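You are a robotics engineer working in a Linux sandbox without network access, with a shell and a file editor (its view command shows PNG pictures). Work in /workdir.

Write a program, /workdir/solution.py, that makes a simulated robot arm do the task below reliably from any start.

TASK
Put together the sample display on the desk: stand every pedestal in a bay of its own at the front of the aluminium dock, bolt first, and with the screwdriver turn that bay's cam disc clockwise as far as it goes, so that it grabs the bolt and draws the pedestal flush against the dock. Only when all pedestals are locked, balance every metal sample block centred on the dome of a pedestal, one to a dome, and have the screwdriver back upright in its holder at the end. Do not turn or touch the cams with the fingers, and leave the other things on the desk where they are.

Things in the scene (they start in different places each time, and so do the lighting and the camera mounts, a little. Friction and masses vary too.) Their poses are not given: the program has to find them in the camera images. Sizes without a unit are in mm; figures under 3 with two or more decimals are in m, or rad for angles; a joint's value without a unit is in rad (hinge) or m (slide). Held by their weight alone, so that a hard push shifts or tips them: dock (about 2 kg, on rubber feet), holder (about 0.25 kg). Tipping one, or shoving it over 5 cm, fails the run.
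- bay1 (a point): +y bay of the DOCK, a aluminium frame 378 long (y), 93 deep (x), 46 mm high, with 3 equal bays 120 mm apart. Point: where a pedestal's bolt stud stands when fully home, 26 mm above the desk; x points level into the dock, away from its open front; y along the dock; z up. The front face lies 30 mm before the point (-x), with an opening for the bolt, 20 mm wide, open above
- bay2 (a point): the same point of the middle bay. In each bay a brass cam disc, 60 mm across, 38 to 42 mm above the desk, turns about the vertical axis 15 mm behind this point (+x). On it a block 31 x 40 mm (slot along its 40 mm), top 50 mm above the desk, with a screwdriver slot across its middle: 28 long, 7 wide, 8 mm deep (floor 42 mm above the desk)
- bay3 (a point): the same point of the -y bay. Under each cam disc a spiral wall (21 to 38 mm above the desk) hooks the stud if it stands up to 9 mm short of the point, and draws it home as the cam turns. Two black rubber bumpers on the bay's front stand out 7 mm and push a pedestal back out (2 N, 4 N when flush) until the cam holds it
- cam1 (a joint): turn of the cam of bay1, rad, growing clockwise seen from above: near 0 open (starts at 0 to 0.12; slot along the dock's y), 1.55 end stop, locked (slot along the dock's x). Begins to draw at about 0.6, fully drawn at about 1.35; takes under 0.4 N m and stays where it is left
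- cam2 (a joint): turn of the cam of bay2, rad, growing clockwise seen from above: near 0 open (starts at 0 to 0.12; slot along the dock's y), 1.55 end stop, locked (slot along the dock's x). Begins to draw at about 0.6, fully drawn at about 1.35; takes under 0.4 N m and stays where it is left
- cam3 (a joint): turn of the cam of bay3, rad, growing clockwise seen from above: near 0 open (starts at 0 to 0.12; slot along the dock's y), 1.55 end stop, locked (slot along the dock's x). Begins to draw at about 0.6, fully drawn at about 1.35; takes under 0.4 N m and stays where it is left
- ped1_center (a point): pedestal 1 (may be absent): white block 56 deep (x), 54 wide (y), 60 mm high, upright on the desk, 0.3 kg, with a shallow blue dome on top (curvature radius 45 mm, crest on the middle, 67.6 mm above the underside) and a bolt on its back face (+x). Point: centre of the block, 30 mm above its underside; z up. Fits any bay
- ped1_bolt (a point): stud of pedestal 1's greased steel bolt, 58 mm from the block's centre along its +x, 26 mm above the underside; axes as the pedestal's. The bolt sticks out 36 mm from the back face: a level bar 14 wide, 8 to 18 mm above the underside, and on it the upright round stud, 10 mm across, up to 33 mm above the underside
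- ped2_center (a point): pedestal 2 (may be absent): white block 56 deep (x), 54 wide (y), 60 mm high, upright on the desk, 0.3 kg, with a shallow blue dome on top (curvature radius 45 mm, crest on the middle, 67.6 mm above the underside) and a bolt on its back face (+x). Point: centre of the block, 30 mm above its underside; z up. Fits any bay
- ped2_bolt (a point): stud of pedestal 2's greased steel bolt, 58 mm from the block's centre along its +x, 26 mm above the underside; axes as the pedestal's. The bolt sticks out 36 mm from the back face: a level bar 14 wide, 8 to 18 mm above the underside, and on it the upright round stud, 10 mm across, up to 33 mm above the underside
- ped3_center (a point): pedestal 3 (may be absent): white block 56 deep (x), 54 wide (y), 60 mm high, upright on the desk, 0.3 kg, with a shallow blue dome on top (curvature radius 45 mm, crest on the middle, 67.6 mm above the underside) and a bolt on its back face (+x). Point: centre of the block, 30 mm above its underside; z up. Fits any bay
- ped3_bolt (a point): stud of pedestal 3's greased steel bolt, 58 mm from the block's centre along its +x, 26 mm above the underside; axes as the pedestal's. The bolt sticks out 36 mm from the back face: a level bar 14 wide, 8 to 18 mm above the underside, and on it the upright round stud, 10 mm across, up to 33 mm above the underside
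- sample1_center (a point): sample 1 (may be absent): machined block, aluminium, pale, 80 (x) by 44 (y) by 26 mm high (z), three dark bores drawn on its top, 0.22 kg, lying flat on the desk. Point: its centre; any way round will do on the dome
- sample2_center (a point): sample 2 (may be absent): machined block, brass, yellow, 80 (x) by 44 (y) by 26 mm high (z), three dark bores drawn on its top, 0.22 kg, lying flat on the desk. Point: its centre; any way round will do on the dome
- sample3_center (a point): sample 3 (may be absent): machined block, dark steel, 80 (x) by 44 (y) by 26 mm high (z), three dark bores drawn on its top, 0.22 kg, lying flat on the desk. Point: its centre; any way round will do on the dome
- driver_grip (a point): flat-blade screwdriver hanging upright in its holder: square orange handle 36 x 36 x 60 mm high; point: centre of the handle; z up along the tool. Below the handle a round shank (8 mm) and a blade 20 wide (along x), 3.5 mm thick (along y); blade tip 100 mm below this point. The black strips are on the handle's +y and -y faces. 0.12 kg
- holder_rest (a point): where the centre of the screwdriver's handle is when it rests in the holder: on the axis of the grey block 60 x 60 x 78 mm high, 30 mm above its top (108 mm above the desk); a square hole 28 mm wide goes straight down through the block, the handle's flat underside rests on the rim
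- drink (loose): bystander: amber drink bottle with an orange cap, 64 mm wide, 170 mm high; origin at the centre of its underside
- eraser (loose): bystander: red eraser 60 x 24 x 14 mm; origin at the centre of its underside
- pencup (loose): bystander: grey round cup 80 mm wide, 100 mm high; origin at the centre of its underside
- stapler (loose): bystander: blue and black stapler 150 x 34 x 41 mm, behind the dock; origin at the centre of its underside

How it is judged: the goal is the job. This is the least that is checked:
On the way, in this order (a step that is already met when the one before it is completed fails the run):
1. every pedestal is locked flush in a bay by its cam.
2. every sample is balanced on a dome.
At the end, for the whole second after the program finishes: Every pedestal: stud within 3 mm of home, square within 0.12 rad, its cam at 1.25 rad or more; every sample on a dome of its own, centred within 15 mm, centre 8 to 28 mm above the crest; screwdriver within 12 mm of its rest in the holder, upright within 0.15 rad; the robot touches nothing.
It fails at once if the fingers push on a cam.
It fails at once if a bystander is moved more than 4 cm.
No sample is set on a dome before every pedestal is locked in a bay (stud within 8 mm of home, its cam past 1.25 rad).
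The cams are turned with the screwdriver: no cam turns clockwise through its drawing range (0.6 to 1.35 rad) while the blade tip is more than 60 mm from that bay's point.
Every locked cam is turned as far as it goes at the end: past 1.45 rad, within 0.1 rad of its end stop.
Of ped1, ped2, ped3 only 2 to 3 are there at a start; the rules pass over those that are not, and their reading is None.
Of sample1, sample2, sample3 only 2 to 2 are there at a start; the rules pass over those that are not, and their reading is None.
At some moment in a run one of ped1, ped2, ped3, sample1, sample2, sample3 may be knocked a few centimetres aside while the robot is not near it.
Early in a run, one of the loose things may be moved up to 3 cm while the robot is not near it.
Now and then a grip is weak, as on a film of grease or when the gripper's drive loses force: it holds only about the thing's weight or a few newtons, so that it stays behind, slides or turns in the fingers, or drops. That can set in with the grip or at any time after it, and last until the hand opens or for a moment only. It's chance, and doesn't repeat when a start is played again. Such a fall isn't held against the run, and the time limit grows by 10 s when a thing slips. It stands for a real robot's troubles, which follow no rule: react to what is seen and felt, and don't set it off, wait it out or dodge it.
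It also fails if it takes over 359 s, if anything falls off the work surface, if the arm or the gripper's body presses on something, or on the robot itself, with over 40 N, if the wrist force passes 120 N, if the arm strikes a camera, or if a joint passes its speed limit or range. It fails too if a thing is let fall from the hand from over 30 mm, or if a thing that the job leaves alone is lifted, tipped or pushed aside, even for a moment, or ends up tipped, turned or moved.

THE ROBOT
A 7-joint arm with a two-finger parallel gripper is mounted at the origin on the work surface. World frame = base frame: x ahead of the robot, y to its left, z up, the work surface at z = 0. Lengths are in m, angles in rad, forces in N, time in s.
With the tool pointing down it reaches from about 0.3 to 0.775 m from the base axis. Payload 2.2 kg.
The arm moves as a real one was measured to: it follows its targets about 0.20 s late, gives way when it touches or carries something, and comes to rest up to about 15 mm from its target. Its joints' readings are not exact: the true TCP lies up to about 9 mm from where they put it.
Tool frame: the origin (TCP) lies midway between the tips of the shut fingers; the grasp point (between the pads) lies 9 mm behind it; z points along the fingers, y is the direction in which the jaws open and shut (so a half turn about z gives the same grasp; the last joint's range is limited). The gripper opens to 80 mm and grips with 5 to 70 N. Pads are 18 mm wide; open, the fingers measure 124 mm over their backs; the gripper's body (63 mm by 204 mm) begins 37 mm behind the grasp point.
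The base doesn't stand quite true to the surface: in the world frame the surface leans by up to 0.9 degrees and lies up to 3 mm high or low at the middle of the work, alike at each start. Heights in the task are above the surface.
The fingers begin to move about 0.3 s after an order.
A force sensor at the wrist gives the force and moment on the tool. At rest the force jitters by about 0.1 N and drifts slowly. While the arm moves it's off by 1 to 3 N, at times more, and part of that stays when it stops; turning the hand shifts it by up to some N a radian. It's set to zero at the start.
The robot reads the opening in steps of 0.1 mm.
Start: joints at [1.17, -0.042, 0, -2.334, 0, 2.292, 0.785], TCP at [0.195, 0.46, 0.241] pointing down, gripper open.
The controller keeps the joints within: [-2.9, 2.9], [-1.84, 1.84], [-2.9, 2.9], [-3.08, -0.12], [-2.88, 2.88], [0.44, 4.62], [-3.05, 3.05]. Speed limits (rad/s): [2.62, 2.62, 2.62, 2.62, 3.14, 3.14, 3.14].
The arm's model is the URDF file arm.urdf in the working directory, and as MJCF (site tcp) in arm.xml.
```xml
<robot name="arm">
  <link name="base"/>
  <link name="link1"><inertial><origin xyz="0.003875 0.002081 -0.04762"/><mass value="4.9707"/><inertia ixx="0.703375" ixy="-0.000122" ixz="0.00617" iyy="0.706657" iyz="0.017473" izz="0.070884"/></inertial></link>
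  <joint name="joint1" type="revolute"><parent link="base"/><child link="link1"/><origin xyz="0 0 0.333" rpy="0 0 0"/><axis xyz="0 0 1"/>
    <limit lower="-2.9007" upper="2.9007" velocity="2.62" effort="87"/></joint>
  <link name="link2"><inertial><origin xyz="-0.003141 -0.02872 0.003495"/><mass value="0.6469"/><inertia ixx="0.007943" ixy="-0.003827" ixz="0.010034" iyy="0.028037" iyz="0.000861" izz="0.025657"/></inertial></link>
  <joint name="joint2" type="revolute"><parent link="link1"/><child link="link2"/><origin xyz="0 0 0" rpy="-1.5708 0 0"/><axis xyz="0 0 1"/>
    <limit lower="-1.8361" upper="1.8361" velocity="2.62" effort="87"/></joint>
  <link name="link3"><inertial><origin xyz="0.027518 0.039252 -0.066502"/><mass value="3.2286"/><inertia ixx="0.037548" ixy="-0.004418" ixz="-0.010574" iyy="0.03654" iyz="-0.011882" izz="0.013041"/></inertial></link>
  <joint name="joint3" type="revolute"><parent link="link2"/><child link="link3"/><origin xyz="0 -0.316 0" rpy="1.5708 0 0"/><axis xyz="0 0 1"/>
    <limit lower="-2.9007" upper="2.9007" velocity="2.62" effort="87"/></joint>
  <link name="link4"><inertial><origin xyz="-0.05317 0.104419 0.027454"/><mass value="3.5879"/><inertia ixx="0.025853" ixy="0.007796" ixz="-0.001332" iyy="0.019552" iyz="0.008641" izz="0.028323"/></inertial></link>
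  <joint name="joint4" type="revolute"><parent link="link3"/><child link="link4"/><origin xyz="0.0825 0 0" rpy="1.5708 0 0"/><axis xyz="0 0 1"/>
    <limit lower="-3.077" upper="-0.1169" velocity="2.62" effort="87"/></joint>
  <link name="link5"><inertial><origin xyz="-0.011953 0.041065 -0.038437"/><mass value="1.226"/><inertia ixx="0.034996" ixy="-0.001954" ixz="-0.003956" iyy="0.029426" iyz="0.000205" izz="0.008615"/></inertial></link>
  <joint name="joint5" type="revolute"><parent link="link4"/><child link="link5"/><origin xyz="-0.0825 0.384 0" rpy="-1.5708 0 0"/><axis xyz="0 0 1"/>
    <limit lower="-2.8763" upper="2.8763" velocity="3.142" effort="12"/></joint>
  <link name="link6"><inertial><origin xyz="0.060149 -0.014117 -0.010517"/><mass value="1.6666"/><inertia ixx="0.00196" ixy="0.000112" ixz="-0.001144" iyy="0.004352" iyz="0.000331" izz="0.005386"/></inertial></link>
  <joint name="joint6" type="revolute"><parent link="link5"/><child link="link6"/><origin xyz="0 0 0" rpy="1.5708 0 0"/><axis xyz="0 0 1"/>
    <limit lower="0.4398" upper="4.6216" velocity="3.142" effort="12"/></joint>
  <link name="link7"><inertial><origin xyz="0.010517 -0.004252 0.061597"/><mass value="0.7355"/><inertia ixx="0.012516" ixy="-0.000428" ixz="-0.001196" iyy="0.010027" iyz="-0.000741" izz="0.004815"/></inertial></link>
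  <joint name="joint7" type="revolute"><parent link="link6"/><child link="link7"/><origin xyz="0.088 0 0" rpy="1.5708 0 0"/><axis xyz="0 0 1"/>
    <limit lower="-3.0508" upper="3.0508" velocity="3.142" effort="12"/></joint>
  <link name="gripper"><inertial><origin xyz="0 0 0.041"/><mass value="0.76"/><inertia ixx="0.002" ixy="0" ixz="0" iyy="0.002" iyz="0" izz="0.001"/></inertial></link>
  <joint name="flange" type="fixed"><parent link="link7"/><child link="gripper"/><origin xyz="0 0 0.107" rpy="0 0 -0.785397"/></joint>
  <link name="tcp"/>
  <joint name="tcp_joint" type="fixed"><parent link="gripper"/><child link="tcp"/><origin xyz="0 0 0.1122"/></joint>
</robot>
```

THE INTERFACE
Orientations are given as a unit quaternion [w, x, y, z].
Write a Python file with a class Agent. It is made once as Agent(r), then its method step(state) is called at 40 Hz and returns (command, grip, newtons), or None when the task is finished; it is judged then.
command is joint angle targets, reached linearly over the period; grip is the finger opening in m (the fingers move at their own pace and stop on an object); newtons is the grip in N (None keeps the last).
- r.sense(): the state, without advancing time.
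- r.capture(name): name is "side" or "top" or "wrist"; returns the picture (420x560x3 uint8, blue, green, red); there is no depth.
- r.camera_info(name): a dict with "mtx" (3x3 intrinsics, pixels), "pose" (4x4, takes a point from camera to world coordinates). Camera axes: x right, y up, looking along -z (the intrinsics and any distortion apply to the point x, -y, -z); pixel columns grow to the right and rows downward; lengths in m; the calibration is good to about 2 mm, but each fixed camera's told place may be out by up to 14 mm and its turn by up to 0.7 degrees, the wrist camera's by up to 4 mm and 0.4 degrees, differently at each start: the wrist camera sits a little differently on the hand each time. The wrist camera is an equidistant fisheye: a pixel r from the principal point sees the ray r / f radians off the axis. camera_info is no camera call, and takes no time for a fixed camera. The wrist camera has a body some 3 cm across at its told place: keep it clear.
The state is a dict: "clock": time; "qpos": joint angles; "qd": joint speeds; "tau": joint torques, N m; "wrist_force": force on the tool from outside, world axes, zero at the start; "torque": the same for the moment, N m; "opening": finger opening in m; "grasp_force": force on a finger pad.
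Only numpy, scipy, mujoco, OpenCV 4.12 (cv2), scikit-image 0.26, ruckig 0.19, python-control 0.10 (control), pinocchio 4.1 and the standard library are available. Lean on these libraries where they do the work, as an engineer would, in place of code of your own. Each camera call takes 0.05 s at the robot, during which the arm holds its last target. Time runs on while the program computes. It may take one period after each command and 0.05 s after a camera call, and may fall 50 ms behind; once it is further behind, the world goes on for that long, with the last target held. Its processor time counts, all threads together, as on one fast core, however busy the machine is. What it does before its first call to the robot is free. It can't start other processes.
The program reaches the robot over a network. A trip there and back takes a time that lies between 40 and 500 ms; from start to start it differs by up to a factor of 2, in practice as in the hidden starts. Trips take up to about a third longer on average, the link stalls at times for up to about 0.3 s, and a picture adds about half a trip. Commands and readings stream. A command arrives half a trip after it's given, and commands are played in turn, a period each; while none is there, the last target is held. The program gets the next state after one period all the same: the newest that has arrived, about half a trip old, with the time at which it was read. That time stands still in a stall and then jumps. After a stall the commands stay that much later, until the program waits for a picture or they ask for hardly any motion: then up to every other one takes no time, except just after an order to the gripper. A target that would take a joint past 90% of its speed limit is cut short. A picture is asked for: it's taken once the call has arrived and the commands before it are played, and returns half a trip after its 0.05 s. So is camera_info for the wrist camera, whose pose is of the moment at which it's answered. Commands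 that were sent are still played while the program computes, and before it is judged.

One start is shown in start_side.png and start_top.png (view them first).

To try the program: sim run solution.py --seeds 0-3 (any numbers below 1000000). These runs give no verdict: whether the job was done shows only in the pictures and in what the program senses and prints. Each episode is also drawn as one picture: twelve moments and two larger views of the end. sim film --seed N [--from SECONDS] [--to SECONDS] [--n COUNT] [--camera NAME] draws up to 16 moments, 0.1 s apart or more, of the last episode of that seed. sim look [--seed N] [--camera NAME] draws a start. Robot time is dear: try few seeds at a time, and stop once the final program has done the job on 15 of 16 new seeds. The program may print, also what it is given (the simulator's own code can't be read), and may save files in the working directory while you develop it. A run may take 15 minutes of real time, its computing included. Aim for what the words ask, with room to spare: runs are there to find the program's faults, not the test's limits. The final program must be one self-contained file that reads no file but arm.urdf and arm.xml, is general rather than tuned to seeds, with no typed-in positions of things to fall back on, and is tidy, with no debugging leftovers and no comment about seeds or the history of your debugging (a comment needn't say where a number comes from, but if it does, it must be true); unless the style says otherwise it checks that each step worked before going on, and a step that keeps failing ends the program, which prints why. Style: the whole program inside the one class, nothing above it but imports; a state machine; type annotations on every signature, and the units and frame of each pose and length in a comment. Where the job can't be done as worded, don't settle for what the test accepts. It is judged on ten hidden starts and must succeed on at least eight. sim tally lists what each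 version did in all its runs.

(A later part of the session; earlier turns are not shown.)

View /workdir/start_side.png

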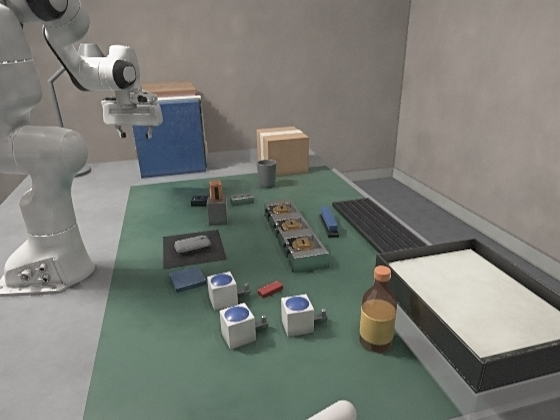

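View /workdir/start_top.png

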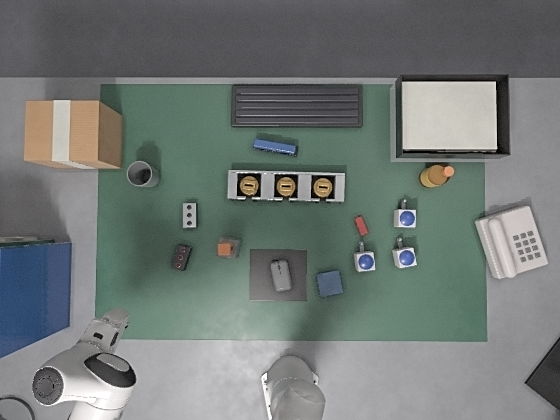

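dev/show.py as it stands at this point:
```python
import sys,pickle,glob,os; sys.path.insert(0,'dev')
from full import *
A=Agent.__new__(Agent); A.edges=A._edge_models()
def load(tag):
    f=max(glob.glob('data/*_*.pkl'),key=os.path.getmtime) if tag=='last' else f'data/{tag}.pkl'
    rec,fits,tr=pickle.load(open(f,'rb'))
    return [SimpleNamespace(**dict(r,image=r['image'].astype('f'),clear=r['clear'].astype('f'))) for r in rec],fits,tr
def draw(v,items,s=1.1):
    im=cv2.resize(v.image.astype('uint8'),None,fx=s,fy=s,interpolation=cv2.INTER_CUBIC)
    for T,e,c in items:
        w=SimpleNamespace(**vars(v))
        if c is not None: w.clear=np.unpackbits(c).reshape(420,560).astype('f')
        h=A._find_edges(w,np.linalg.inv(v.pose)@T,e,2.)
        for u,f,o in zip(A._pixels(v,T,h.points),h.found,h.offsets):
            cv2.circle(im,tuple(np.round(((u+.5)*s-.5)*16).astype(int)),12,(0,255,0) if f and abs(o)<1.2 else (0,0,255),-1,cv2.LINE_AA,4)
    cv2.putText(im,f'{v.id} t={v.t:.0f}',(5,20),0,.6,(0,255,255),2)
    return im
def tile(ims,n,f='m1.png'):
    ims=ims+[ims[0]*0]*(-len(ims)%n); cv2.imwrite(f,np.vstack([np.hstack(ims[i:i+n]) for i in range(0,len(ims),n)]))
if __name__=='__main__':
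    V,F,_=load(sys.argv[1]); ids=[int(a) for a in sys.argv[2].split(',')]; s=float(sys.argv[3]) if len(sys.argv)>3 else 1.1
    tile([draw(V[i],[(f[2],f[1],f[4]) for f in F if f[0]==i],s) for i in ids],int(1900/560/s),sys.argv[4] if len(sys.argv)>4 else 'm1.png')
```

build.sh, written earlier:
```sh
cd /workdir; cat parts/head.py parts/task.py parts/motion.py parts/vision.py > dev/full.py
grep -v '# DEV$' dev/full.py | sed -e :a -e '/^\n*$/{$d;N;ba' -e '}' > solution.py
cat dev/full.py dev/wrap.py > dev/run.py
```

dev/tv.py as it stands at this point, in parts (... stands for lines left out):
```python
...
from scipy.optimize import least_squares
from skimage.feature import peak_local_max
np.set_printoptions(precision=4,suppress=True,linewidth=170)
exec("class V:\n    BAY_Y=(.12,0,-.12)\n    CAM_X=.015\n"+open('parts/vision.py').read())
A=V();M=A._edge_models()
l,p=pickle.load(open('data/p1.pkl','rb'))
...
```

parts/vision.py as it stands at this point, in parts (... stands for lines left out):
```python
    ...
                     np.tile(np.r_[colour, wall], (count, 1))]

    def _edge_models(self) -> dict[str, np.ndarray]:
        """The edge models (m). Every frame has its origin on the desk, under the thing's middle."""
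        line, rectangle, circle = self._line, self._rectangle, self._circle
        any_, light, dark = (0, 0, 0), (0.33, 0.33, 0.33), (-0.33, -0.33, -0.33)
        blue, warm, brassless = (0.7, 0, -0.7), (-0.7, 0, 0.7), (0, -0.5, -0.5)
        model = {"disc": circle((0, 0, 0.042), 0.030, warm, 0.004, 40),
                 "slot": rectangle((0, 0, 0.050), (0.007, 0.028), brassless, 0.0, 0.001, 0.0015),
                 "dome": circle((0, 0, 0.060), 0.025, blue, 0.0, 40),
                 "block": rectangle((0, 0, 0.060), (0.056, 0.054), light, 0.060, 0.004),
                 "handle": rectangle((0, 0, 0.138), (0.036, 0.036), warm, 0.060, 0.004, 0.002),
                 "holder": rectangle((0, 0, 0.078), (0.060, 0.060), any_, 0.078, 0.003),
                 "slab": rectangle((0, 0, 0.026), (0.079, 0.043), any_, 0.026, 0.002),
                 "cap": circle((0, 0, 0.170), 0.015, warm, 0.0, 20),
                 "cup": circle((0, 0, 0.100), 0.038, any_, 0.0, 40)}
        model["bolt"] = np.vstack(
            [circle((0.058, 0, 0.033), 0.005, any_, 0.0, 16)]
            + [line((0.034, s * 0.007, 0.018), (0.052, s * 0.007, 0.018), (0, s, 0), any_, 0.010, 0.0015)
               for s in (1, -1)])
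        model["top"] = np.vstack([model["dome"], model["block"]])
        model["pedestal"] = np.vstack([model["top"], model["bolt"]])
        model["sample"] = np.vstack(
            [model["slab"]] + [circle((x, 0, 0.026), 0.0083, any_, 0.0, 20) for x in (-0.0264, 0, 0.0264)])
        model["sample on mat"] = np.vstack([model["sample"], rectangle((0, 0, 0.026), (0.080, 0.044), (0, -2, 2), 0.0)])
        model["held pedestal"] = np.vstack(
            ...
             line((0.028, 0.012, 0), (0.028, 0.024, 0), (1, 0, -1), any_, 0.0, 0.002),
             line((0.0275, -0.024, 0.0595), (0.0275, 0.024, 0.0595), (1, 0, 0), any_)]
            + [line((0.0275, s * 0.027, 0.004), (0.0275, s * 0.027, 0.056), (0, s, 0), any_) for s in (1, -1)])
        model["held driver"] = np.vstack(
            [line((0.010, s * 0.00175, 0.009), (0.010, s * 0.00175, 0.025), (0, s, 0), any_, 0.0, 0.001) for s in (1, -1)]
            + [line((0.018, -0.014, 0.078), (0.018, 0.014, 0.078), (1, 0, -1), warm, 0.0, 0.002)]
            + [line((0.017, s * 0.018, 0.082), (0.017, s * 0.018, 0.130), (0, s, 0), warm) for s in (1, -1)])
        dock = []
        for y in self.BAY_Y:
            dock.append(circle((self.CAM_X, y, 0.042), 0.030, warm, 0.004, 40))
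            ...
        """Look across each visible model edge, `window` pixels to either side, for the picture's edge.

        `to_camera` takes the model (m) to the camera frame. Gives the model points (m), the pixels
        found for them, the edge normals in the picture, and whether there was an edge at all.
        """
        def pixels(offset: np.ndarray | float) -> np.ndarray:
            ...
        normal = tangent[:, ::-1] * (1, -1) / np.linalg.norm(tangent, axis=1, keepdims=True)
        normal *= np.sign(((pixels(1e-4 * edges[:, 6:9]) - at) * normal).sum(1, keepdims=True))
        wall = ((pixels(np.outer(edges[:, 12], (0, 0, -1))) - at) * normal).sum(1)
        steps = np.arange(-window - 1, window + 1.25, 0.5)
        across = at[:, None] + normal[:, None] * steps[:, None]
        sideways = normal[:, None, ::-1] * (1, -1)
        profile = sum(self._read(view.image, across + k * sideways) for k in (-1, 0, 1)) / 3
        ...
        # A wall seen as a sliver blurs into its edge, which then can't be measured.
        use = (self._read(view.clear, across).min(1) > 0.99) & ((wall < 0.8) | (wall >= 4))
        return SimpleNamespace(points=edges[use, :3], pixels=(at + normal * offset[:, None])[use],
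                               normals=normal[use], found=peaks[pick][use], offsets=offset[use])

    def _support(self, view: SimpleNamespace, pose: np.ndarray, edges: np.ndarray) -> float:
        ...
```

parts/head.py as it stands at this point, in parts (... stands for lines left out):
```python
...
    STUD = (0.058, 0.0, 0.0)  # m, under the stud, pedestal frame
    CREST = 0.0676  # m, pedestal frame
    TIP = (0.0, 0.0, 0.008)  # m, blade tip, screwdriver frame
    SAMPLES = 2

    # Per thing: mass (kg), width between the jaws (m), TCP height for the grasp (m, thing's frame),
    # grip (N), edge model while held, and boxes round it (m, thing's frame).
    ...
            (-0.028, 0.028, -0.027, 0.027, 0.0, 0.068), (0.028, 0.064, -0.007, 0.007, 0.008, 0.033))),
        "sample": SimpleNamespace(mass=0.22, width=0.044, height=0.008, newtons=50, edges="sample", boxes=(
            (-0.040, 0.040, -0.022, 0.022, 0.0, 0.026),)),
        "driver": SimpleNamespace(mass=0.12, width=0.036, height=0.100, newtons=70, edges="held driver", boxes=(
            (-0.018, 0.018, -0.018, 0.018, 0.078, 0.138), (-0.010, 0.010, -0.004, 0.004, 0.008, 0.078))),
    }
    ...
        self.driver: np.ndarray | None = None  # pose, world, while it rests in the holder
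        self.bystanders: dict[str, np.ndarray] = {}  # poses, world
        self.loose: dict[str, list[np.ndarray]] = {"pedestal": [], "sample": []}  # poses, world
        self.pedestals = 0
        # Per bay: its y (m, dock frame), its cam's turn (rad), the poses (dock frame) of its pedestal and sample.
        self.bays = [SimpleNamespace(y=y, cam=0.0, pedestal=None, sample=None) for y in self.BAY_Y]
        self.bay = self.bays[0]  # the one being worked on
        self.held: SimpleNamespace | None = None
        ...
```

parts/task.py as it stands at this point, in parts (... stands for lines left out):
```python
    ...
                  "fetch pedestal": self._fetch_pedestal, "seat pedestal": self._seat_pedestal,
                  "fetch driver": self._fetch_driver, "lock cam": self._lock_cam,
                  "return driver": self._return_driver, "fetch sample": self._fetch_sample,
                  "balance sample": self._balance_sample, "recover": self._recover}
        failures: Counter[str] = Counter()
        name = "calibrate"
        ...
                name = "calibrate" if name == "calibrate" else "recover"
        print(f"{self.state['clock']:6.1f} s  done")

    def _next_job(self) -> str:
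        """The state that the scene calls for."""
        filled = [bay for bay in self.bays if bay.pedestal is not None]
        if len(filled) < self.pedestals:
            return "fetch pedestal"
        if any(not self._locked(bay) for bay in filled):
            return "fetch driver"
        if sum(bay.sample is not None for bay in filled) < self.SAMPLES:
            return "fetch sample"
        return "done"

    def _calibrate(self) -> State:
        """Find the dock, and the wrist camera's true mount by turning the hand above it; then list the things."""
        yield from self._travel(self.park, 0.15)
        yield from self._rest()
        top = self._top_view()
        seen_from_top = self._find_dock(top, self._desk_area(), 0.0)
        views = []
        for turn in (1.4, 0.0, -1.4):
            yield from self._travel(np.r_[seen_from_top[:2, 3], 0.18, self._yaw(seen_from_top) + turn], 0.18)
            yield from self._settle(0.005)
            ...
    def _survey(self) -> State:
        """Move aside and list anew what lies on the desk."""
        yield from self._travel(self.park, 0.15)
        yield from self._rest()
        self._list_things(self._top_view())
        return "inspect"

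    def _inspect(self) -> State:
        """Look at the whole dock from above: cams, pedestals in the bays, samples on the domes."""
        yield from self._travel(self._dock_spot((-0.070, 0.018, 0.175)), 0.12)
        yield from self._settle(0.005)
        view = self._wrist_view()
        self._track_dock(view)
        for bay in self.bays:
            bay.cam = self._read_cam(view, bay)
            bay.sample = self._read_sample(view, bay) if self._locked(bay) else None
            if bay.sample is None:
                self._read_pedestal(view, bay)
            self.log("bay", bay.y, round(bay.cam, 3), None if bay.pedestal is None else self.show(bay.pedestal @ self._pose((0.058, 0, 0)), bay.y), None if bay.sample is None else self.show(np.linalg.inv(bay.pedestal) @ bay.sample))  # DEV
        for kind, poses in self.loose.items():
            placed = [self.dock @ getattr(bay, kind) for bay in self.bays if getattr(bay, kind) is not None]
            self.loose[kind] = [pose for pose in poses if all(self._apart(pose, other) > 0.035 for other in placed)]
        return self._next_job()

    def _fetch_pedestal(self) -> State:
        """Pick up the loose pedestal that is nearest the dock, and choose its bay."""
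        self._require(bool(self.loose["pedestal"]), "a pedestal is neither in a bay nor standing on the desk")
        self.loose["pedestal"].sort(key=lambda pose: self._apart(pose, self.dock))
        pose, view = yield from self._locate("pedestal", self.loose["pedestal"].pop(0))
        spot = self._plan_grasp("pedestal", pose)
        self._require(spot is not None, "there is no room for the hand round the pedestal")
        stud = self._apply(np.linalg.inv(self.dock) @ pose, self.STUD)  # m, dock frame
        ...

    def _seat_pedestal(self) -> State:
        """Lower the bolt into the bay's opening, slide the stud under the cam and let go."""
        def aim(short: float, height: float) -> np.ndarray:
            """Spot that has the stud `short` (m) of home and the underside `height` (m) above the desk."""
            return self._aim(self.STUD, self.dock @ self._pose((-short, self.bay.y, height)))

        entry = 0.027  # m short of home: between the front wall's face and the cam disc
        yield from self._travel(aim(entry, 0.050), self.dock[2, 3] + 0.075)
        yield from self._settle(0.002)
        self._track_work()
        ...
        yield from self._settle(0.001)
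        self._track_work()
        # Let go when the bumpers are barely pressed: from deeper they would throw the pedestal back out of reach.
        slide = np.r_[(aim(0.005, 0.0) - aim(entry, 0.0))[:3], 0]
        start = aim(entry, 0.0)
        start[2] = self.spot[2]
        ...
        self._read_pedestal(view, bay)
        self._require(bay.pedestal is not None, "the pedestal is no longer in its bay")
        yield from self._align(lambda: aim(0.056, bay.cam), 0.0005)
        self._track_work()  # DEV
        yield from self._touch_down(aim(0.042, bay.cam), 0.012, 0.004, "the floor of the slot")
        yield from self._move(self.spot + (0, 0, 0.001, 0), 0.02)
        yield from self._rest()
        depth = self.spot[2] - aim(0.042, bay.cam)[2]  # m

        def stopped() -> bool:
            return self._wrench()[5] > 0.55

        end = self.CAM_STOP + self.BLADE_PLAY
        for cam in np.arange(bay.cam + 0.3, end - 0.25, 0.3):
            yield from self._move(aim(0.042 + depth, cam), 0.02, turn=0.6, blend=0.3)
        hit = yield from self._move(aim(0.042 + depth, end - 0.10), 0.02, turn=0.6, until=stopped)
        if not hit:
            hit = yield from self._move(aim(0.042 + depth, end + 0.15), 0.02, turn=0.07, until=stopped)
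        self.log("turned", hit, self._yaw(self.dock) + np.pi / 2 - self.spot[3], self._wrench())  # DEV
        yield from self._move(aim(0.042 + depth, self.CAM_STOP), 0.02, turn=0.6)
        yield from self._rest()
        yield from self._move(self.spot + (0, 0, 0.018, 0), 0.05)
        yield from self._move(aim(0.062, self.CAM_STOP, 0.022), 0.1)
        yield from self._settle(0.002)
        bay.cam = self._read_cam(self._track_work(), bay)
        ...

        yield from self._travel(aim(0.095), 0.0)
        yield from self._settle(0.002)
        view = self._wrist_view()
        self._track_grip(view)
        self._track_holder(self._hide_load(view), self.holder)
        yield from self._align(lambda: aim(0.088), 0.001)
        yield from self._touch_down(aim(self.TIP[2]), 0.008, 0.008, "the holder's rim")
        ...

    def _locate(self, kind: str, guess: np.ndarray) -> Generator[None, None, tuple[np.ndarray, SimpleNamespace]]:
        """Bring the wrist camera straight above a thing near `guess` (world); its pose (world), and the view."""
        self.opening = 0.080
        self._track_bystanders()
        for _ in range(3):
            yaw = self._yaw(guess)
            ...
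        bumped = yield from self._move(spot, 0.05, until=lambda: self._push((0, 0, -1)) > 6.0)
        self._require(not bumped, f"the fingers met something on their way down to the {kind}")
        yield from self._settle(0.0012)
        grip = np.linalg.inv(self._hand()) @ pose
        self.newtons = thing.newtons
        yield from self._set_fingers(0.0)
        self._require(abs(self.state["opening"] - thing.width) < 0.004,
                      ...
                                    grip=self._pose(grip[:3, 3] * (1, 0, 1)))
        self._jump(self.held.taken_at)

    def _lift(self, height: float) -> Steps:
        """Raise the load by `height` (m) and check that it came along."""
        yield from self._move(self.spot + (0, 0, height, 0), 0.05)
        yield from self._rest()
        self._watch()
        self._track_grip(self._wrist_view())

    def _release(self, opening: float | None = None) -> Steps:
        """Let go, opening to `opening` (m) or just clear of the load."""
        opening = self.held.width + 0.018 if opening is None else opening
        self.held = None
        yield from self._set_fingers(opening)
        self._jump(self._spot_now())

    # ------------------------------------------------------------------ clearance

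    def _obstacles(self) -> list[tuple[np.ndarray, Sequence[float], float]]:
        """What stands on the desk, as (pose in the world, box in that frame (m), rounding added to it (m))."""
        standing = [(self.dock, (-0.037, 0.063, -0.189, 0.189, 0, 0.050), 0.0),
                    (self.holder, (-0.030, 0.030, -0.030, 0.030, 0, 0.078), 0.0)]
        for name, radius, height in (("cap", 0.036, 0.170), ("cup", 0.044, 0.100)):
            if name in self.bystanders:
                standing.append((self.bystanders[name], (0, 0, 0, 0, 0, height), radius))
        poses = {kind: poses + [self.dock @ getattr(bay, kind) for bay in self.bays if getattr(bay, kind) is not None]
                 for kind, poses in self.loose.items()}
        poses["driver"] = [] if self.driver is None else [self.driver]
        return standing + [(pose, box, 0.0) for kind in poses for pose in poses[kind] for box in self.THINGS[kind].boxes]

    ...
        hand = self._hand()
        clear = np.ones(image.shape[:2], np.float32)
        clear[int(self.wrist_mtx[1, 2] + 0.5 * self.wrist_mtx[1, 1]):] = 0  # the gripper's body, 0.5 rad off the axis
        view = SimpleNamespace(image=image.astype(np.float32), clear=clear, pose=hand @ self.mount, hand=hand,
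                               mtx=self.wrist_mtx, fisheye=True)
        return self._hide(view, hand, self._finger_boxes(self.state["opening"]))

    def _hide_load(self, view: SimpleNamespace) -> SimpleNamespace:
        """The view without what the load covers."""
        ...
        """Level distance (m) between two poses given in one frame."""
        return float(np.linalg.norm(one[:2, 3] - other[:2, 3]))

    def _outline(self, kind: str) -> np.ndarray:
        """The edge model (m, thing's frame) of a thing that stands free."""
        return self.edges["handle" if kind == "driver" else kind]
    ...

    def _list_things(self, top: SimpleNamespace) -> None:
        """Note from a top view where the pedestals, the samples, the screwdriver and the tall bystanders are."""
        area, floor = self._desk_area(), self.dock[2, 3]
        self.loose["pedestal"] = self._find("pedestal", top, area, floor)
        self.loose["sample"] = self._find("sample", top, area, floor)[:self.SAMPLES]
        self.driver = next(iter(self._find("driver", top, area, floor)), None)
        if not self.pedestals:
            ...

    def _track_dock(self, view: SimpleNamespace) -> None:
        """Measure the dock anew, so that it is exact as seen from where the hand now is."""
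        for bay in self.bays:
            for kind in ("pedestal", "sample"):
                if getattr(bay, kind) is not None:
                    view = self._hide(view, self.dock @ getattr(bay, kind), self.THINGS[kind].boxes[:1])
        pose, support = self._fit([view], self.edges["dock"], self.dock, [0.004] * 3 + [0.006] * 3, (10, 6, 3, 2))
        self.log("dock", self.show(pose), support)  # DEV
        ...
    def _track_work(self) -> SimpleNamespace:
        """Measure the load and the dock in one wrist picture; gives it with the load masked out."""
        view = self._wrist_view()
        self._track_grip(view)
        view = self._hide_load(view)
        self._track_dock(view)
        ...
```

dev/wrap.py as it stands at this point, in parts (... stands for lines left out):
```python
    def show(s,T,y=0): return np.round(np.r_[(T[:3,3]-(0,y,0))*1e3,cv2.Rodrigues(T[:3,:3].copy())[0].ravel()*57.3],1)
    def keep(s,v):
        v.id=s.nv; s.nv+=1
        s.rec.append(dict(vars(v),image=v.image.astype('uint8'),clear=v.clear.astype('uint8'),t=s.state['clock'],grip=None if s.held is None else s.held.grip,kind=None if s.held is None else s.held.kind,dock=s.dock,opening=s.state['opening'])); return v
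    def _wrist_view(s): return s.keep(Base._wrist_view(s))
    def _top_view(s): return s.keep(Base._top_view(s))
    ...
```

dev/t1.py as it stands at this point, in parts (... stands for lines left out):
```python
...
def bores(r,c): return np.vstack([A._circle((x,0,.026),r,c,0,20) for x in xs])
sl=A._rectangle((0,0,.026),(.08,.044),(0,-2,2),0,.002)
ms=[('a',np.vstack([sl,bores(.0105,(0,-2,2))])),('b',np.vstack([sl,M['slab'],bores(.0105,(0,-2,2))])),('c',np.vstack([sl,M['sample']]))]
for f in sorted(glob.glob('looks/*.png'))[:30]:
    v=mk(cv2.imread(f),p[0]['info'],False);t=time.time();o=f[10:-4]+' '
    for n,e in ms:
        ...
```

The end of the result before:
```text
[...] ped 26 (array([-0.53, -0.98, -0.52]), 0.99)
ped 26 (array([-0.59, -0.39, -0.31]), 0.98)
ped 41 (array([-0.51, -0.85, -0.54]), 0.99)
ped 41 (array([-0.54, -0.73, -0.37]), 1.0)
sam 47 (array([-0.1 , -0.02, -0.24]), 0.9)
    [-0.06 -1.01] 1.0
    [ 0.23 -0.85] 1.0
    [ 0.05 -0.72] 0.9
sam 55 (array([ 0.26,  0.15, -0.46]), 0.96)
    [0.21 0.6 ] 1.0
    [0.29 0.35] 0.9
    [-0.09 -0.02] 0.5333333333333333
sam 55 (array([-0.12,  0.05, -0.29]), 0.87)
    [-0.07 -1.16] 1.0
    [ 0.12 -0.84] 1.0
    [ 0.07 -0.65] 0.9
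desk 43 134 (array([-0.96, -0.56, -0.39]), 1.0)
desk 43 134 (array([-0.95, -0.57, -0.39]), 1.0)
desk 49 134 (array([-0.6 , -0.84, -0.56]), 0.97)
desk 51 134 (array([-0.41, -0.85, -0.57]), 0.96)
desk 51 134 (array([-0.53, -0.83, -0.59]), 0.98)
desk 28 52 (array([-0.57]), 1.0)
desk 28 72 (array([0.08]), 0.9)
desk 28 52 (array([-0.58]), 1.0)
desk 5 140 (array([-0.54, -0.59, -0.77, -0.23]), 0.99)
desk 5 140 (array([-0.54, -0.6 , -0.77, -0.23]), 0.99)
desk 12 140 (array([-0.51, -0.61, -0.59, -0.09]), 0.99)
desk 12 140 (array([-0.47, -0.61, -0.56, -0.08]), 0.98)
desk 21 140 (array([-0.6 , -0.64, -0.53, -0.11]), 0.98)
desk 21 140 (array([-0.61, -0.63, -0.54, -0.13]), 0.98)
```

```bash
cd /workdir; python - <<'E'
import re
def sub(f,pairs):
    s=open(f).read()
    for a,b in pairs:
        assert s.count(a)==1,(a,s.count(a)); s=s.replace(a,b)
    open(f,'w').write(s)
def swap(f,name,new):
    s=open(f).read(); a=s.index(f"    def {name}("); m=re.search(r"\n\n    (def |@|# ---)",s[a:]); b=a+m.start()+2 if m else len(s)
    open(f,'w').write(s[:a]+new.lstrip('\n')+'\n'+s[b:])
open('dev/ed.py','w').write('''import re
def sub(f,pairs):
    s=open(f).read()
    for a,b in pairs:
        assert s.count(a)==1,(a,s.count(a)); s=s.replace(a,b)
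    open(f,'w').write(s)
def swap(f,name,new):
    s=open(f).read(); a=s.index(f"    def {name}("); m=re.search(r"\\n\\n    (def |@|# ---)",s[a:]); b=a+m.start()+2 if m else len(s)
    open(f,'w').write(s[:a]+new.lstrip('\\n')+'\\n'+s[b:])
''')
sub('parts/vision.py',[
("circle((0, 0, 0.060), 0.025, blue","circle((0, 0, 0.060), 0.0245, blue"),
("(0.056, 0.054), light","(0.0548, 0.053), light"),
("(0.036, 0.036), warm, 0.060","(0.035, 0.035), warm, 0.060"),
("0.0083, any_","0.008, any_"),
("circle((0.058, 0, 0.033), 0.005, any_","circle((0.058, 0, 0.033), 0.0045, any_"),
('''        """The edge models (m). Every frame has its origin on the desk, under the thing's middle."""''','''        """The edge models (m, thing's frame); rounded edges show a little inside the nominal sizes."""'''),
('''            + [line((0.018, -0.014, 0.078), (0.018, 0.014, 0.078), (1, 0, -1), warm, 0.0, 0.002)]
            + [line((0.017, s * 0.018, 0.082), (0.017, s * 0.018, 0.130), (0, s, 0), warm) for s in (1, -1)])
''','''            + [line((0.0, s * 0.004, 0.030), (0.0, s * 0.004, 0.046), (0, s, 0), any_, 0.0, 0.002) for s in (1, -1)]
            + [model["held handle"]])
'''),
('''        model["held driver"] =''','''        model["held handle"] = np.vstack(
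            [line((0.0174, -0.014, 0.0784), (0.0174, 0.014, 0.0784), (1, 0, -1), warm, 0.0, 0.002)]
            + [line((0.0162, s * 0.018, 0.082), (0.0162, s * 0.018, 0.134), (0, s, 0), warm) for s in (1, -1)])
        model["held driver"] ='''),
("        steps = np.arange(-window - 1, window + 1.25, 0.5)\n","        zoom = np.clip(0.17 / np.linalg.norm(self._apply(to_camera, edges[:, :3]), axis=1).mean(), 1.0, 2.0)\n        window = round(2 * window * zoom) / 2\n        steps = np.arange(-window - 1, window + 1.25, 0.5)\n"),
("offsets=offset[use])","offsets=offset[use] / zoom)"),
('''found for them, the edge normals in the picture, and whether there was an edge at all.''','''found for them, the edge normals in the picture, whether there was an edge at all, and how
        far off it was. Window and offsets are scaled for things very near the camera.'''),
])
sub('parts/head.py',[('edges="held driver"','edges="held handle"'),("        self.pedestals = 0\n","        self.pedestals = 0\n        self.surveyed = False  # whether nothing has been fetched since the loose things were listed\n"),
("    SAMPLES = 2\n","    PADS = (0.0, 0.0, 0.009)  # m, the grasp point, hand frame\n    SAMPLES = 2\n")])
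T='parts/task.py'
swap(T,'_next_job','''
    def _next_job(self) -> str:
        """The state that the scene calls for."""
        filled = [bay for bay in self.bays if bay.pedestal is not None]
        if len(filled) < self.pedestals:
            return "fetch pedestal" if self.loose["pedestal"] or self.surveyed else "survey"
        if any(not self._locked(bay) for bay in filled):
            return "fetch driver"
        if sum(bay.sample is not None for bay in filled) < self.SAMPLES:
            return "fetch sample" if self.loose["sample"] or self.surveyed else "survey"
        return "confirm"
''')
swap(T,'_inspect','''
    def _inspect(self) -> State:
        """Look at the whole dock from above: cams, pedestals in the bays, samples on the domes."""
        yield from self._travel(self._dock_spot((-0.070, 0.018, 0.175)), 0.12)
        yield from self._settle(0.005)
        view = self._wrist_view()
        self._track_dock(view)
        for bay in self.bays:
            bay.cam = self._read_cam(view, bay)
            bay.sample = self._read_sample(view, bay) if self._locked(bay) else None
            if bay.sample is None:
                self._read_pedestal(view, bay)
        for kind, poses in self.loose.items():
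            self.loose[kind] = [pose for pose in poses
                                if all(self._apart(pose, other) > 0.035 for other in self._placed(kind))]
        return self._next_job()

    def _confirm(self) -> State:
        """Give the samples time to roll off if they are going to, and look again."""
        yield from self._pause(2.0)
        job = yield from self._inspect()
        return "done" if job == "confirm" else job
''')
swap(T,'_lift','''
    def _lift(self, height: float) -> Steps:
        """Raise the load by `height` (m) from its support; if it does not come along, grip it anew there."""
        base = self.spot.copy()
        for _ in range(3):
            yield from self._move(base + (0, 0, height, 0), 0.05)
            yield from self._rest()
            self._watch()
            if self._track_grip(self._wrist_view()) < 0.002:
                return
            print(f"{self.state['clock']:6.1f} s  the {self.held.kind} slid in the fingers; gripping it anew")
            yield from self._move(base, 0.02, until=lambda: self._push((0, 0, -1)) > 4.0)
            held = self.held
            yield from self._release(held.width + 0.004)
            yield from self._move(base, 0.02)
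            yield from self._close(held.kind, held.grip_at_first, held.taken_at)
        raise RuntimeError(f"the {self.held.kind} keeps sliding in the fingers")
''')
s=open(T).read();a=s.index("        grip = np.linalg.inv(self._hand()) @ pose\n");b=s.index("    def _lift(")
open(T,'w').write(s[:a]+'''        # The jaws will centre and square the thing.
        grip = self._pose((np.linalg.inv(self._hand()) @ pose)[:3, 3] * (1, 0, 1))
        yield from self._close(kind, grip, self._spot_now())

    def _close(self, kind: str, grip: np.ndarray, taken_at: np.ndarray) -> Steps:
        """Close the fingers on a thing expected at `grip` (pose, hand frame), which came from the spot `taken_at`."""
        thing = self.THINGS[kind]
        self.newtons = thing.newtons
        yield from self._set_fingers(0.0)
        self._require(abs(self.state["opening"] - thing.width) < 0.004,
                      f"the fingers closed to {self.state['opening'] * 1000:.0f} mm on the {kind}")
        view = self._wrist_view()
        pose, support = self._fit([self._unmasked(view)], self.edges[thing.edges], view.hand @ grip,
                                  (2e-4, 0.001, 0.004, 0.002, 0.002, 0.005), (10, 6, 3, 2))
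        self.log("closed", self.state["opening"], self.show(grip), self.show(np.linalg.inv(view.hand) @ pose), support)  # DEV
        grip = np.linalg.inv(view.hand) @ pose
        self.held = SimpleNamespace(**vars(thing), kind=kind, taken_at=taken_at, grip=grip, grip_at_first=grip,
                                    support=support)
        self._jump(self._spot_now())

'''+s[b:])
swap(T,'_track_grip','''
    def _track_grip(self, view: SimpleNamespace) -> float:
        """Measure how the load sits in the fingers; gives how far (m) it has slipped since it was last seen."""
        held, view = self.held, self._unmasked(view)
        edges = self.edges[held.edges]

        def slip(pose: np.ndarray) -> float:
            return float(np.linalg.norm(self._apply(pose, edges[:, :3]) - self._apply(before, edges[:, :3]), axis=1).mean())

        before = view.hand @ held.grip
        pose, support = self._fit([view], edges, before, (5e-4, 5e-4, 0.002, 0.002, 0.005, 0.005))
        self.log("grip", self.show(np.linalg.inv(view.hand) @ pose), support, slip(pose) * 1e3)  # DEV
        if support > held.support - 0.25 and slip(pose) < 0.0015:
            return 0.0
        # A weak grip lets the load slide down the pads and swing about them.
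        guesses = [view.hand @ self._pose(self.PADS) @ self._shift(np.r_[0, 0, 0, 0, swing, 0])
                   @ self._pose(np.subtract((0, 0, slide), self.PADS)) @ held.grip
                   for slide in np.arange(-0.030, 0.0081, 0.001) for swing in np.arange(-0.24, 0.25, 0.03)]
        guess = max(guesses, key=lambda guess: self._support(view, guess, edges))
        other, other_support = self._fit([view], edges, guess, (0.002, 5e-4, 0.002, 0.002, 0.03, 0.005))
        self.log("regrip", self.show(np.linalg.inv(view.hand) @ other), other_support, slip(other) * 1e3)  # DEV
        if other_support > support + 0.1:
            pose, support = other, other_support
        if support < 0.45:
            return np.inf
        held.grip, held.support = np.linalg.inv(view.hand) @ pose, support
        return slip(pose)

    def _check_grip(self, view: SimpleNamespace) -> None:
        """Fail if the load has slipped too far to be set down squarely."""
        slip = self._track_grip(view)
        if slip > 0.002:
            print(f"{self.state['clock']:6.1f} s  the {self.held.kind} has slipped in the fingers")
        self._require(np.isfinite(slip) and abs(self.held.grip[0, 2]) < 0.08, f"the {self.held.kind} hangs askew")
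        if self.held.kind == "driver":  # the blade itself tells best where it is across the slot
            pose, _ = self._fit([self._unmasked(view)], self.edges["held driver"], view.hand @ self.held.grip,
                                (1e-4, 5e-4, 1e-4, 0.005, 1e-4, 1e-4), (3, 2))
            self.held.grip = np.linalg.inv(view.hand) @ pose
            self.log("blade", self.show(self.held.grip), _)  # DEV
''')
sub(T,[('''"balance sample": self._balance_sample, "recover": self._recover}''','''"balance sample": self._balance_sample, "confirm": self._confirm, "recover": self._recover}'''),
('''        view = self._wrist_view()
        self._track_grip(view)
        view = self._hide_load(view)''','''        view = self._wrist_view()
        self._check_grip(view)
        view = self._hide_load(view)'''),
('''        self._track_grip(view)
        self._track_holder(''','''        self._track_grip(view)
        self._track_holder('''),
('''        view = SimpleNamespace(image=image.astype(np.float32), clear=clear, pose=hand @ self.mount, hand=hand,
                               mtx=self.wrist_mtx, fisheye=True)
        return self._hide(view, hand, self._finger_boxes(self.state["opening"]))
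''','''        view = SimpleNamespace(image=image.astype(np.float32), clear=clear, whole=clear, pose=hand @ self.mount,
                               hand=hand, mtx=self.wrist_mtx, fisheye=True)
        return self._hide(view, hand, self._finger_boxes(self.state["opening"]))

    @staticmethod
    def _unmasked(view: SimpleNamespace) -> SimpleNamespace:
        """A wrist view with the fingers left in, for a load that stands before them."""
        return SimpleNamespace(**{**vars(view), "clear": view.whole})
'''),
('''        poses = {kind: poses + [self.dock @ getattr(bay, kind) for bay in self.bays if getattr(bay, kind) is not None]
                 for kind, poses in self.loose.items()}
''','''        poses = {kind: poses + self._placed(kind) for kind, poses in self.loose.items()}
'''),
('''        for bay in self.bays:
            for kind in ("pedestal", "sample"):
                if getattr(bay, kind) is not None:
                    view = self._hide(view, self.dock @ getattr(bay, kind), self.THINGS[kind].boxes[:1])
''','''        for kind in self.loose:
            for pose in self._placed(kind):
                view = self._hide(view, pose, self.THINGS[kind].boxes[:1])
'''),
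('''    def _outline(''','''    def _placed(self, kind: str) -> list[np.ndarray]:
        """Poses (world) of the pedestals that are in bays, or of the samples that are on domes."""
        return [self.dock @ getattr(bay, kind) for bay in self.bays if getattr(bay, kind) is not None]

    def _outline('''),
('''        area, floor = self._desk_area(), self.dock[2, 3]
''','''        area, floor = self._desk_area(), self.dock[2, 3]
        self.surveyed = True
'''),
('''        self.opening = 0.080
        self._track_bystanders()''','''        self.opening, self.surveyed = 0.080, False
        self._track_bystanders()'''),
("self.dock[2, 3] + 0.075)","self.dock[2, 3] + 0.108)"),
('''        def aim(short: float, height: float) -> np.ndarray:
            """Spot that has the stud `short` (m) of home and the underside `height` (m) above the desk."""
            return self._aim(self.STUD, self.dock @ self._pose((-short, self.bay.y, height)))
''','''        def aim(short: float, height: float, aside: float = 0.0) -> np.ndarray:
            """Spot with the stud `short` of home and `aside` of it, the underside at `height` (m, dock frame)."""
            return self._aim(self.STUD, self.dock @ self._pose((-short, self.bay.y + aside, height)))
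'''),
("(aim(0.005, 0.0) - aim(entry, 0.0))","(aim(0.005, 0.0, -0.002) - aim(entry, 0.0))"),
("        self._track_work()  # DEV\n",""),
('''        def stopped() -> bool:
            return self._wrench()[5] > 0.55

''',''),
('''0.02, turn=0.6, until=stopped)''','''0.02, turn=0.6,
                                    until=lambda: self._wrench()[5] > 0.55)'''),
('''end + 0.15), 0.02, turn=0.07, until=stopped)''','''end + 0.25), 0.02, turn=0.12,
                                        until=lambda: self._wrench()[5] > 0.42)'''),
("end - 0.10)","end - 0.03)"),
("        yield from self._move(self.spot + (0, 0, 0.018, 0), 0.05)\n","        yield from self._lift(0.016)\n"),
('''            yield from self._rest()
            face = self._pixels(self._wrist_view(), pose, self._box_points((0.018, 0.018, -0.003, 0.003, 0.10, 0.12), 0.002))
            colour = self._read(self._wrist_view().image, face[None]).mean((0, 1))
''','''            yield from self._rest()
            front = self._wrist_view()
            face = self._pixels(front, pose, self._box_points((0.018, 0.018, -0.003, 0.003, 0.10, 0.12), 0.002))
            colour = self._read(front.image, face[None]).mean((0, 1))
'''),
])
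sub('dev/wrap.py',[("clear=v.clear.astype('uint8'),","clear=v.clear.astype('uint8'),whole=None,")])
E
sh build.sh; (time sim run dev/run.py --seeds 3-5) > o.txt 2>&1 &
cat > dev/st.py <<'E'
import sys; sys.path.insert(0,'dev')
from show import *
np.set_printoptions(precision=0,suppress=True,linewidth=200)
V,F,T=load('073340_427')
for f in sorted(glob.glob('looks/*.png')):
    v=SimpleNamespace(**vars(V[0]));v.image=cv2.imread(f).astype('f');ar=A._desk_area()
    D=A._find_dock(v,ar,0);I=np.linalg.inv(D)
    h=A._find('driver',v,ar,0);P=A._find('pedestal',v,ar,0);S=A._find('sample',v,ar,0)
    im=v.image;red=((im[...,2]>1.7*im[...,1])&(im[...,0]>.8*im[...,1])&(im[...,2]>90));red[:,:320]=0;red[:195]=0;ys,xs=np.nonzero(red)
    r=v.pose[:3,:3]@np.array([(xs-v.mtx[0,2])/372.3,-(ys-v.mtx[1,2])/372.3,-1+0*xs]);pt=A._apply(I,(v.pose[:3,3,None]+r*(.014-v.pose[2,3])/r[2]).T)
    print(f[10:-4],len(h),len(P),len(S),'holder',(I@h[0])[:2,3]*1e3,'eraser x',np.percentile(pt[:,0],[2,98])*1e3,'ymax',np.percentile(pt[:,1],[98])*1e3,'yaws',np.array([A._yaw(p) for p in P])*57.3,'d',np.array([A._apart(s,h[0]) for s in S])*1e3)
E
python dev/st.py; wait; grep -v '^ *[0-9.]* s  [a-z ]*$' o.txt
```

```text
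0 1 2 2 holder [-223.  192.] eraser x [-96. -59.] ymax [-218.] yaws [  7. -29.] d [181. 121.]
1 1 2 2 holder [-156.  195.] eraser x [-153. -112.] ymax [-239.] yaws [ 0. -7.] d [239. 148.]
100 1 2 2 holder [-225.  139.] eraser x [-102.  -65.] ymax [-242.] yaws [21.  7.] d [199. 280.]
101 1 2 2 holder [-227.  220.] eraser x [-148. -108.] ymax [-210.] yaws [ 7. -7.] d [284. 140.]
seed 3: ran (119.33 s, 3.78 s of it while the program computed)
  peaks (forces smoothed over 0.04 s; joint_speed as a share of its limit): {'wrist_N': 10.62, 'joint_speed': 0.66}
  printed:
    tag 074116_426
      99.2 s  lock cam failed: the driver hangs askew
     105.6 s  return driver failed: the driver missed the holder's rim by 65 mm
     109.5 s  return driver failed: the driver missed the holder's rim by 64 mm
     113.3 s  return driver failed: the driver missed the holder's rim by 64 mm
     117.1 s  return driver failed: the driver missed the holder's rim by 65 mm
    Giving up: 'return driver' failed 4 times, last because the driver missed the holder's rim by 65 mm.
seed 4: ran (224.88 s, 7.2 s of it while the program computed)
  peaks (forces smoothed over 0.04 s; joint_speed as a share of its limit): {'wrist_N': 4.91, 'joint_speed': 0.62}
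  printed:
    tag 074116_444
      98.5 s  the driver slid in the fingers; gripping it anew
seed 5: stopped at 248.75 s: the program stopped with an error, or used up its computing time (248.75 s, 8.27 s of it while the program computed)
  peaks (forces smoothed over 0.04 s; joint_speed as a share of its limit): {'wrist_N': 4.9, 'joint_speed': 0.62}
  printed:
    Traceback (most recent call last):
      File "/workdir/dev/run.py", line 1355, in step
        s.dump(); return None
        ~~~~~~^^
      File "/workdir/dev/run.py", line 1348, in dump
        pickle.dump((s.rec,s.fits,np.array(s.trace)),open(f'data/{s.tag}.pkl','wb')); open(f'data/{s.tag}.log','w').write('\n'.join(s.lines)+'\n')
        ~~~~~~~~~~~^^^^^^^^^^^^^^^^^^^^^^^^^^^^^^^^^^^^^^^^^^^^^^^^^^^^^^^^^^^^^^^^^
    OSError: [Errno 27] File too large
    tag 074116_423
     115.7 s  the driver slid in the fingers; gripping it anew
     123.9 s  lock cam failed: the pedestal is no longer in its bay
     164.7 s  the driver slid in the fingers; gripping it anew
seed 3 drawn, picture: /workdir/pics/film_6_3.png
seed 4 drawn, picture: /workdir/pics/film_6_4.png
seed 5 drawn, picture: /workdir/pics/film_6_5.png
3 run

real	6m4.907s
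user	0m0.035s
sys	0m0.000s
Traceback (most recent call last):
  File "/workdir/dev/st.py", line 11, in <module>
    print(f[10:-4],len(h),len(P),len(S),'holder',(I@h[0])[:2,3]*1e3,'eraser x',np.percentile(pt[:,0],[2,98])*1e3,'ymax',np.percentile(pt[:,1],[98])*1e3,'yaws',np.array([A._yaw(p) for p in P])*57.3,'d',np.array([A._apart(s,h[0]) for s in S])*1e3)
                                                                               ~~~~~~~~~~~~~^^^^^^^^^^^^^^^^
IndexError: index -1 is out of bounds for axis 0 with size 0
```

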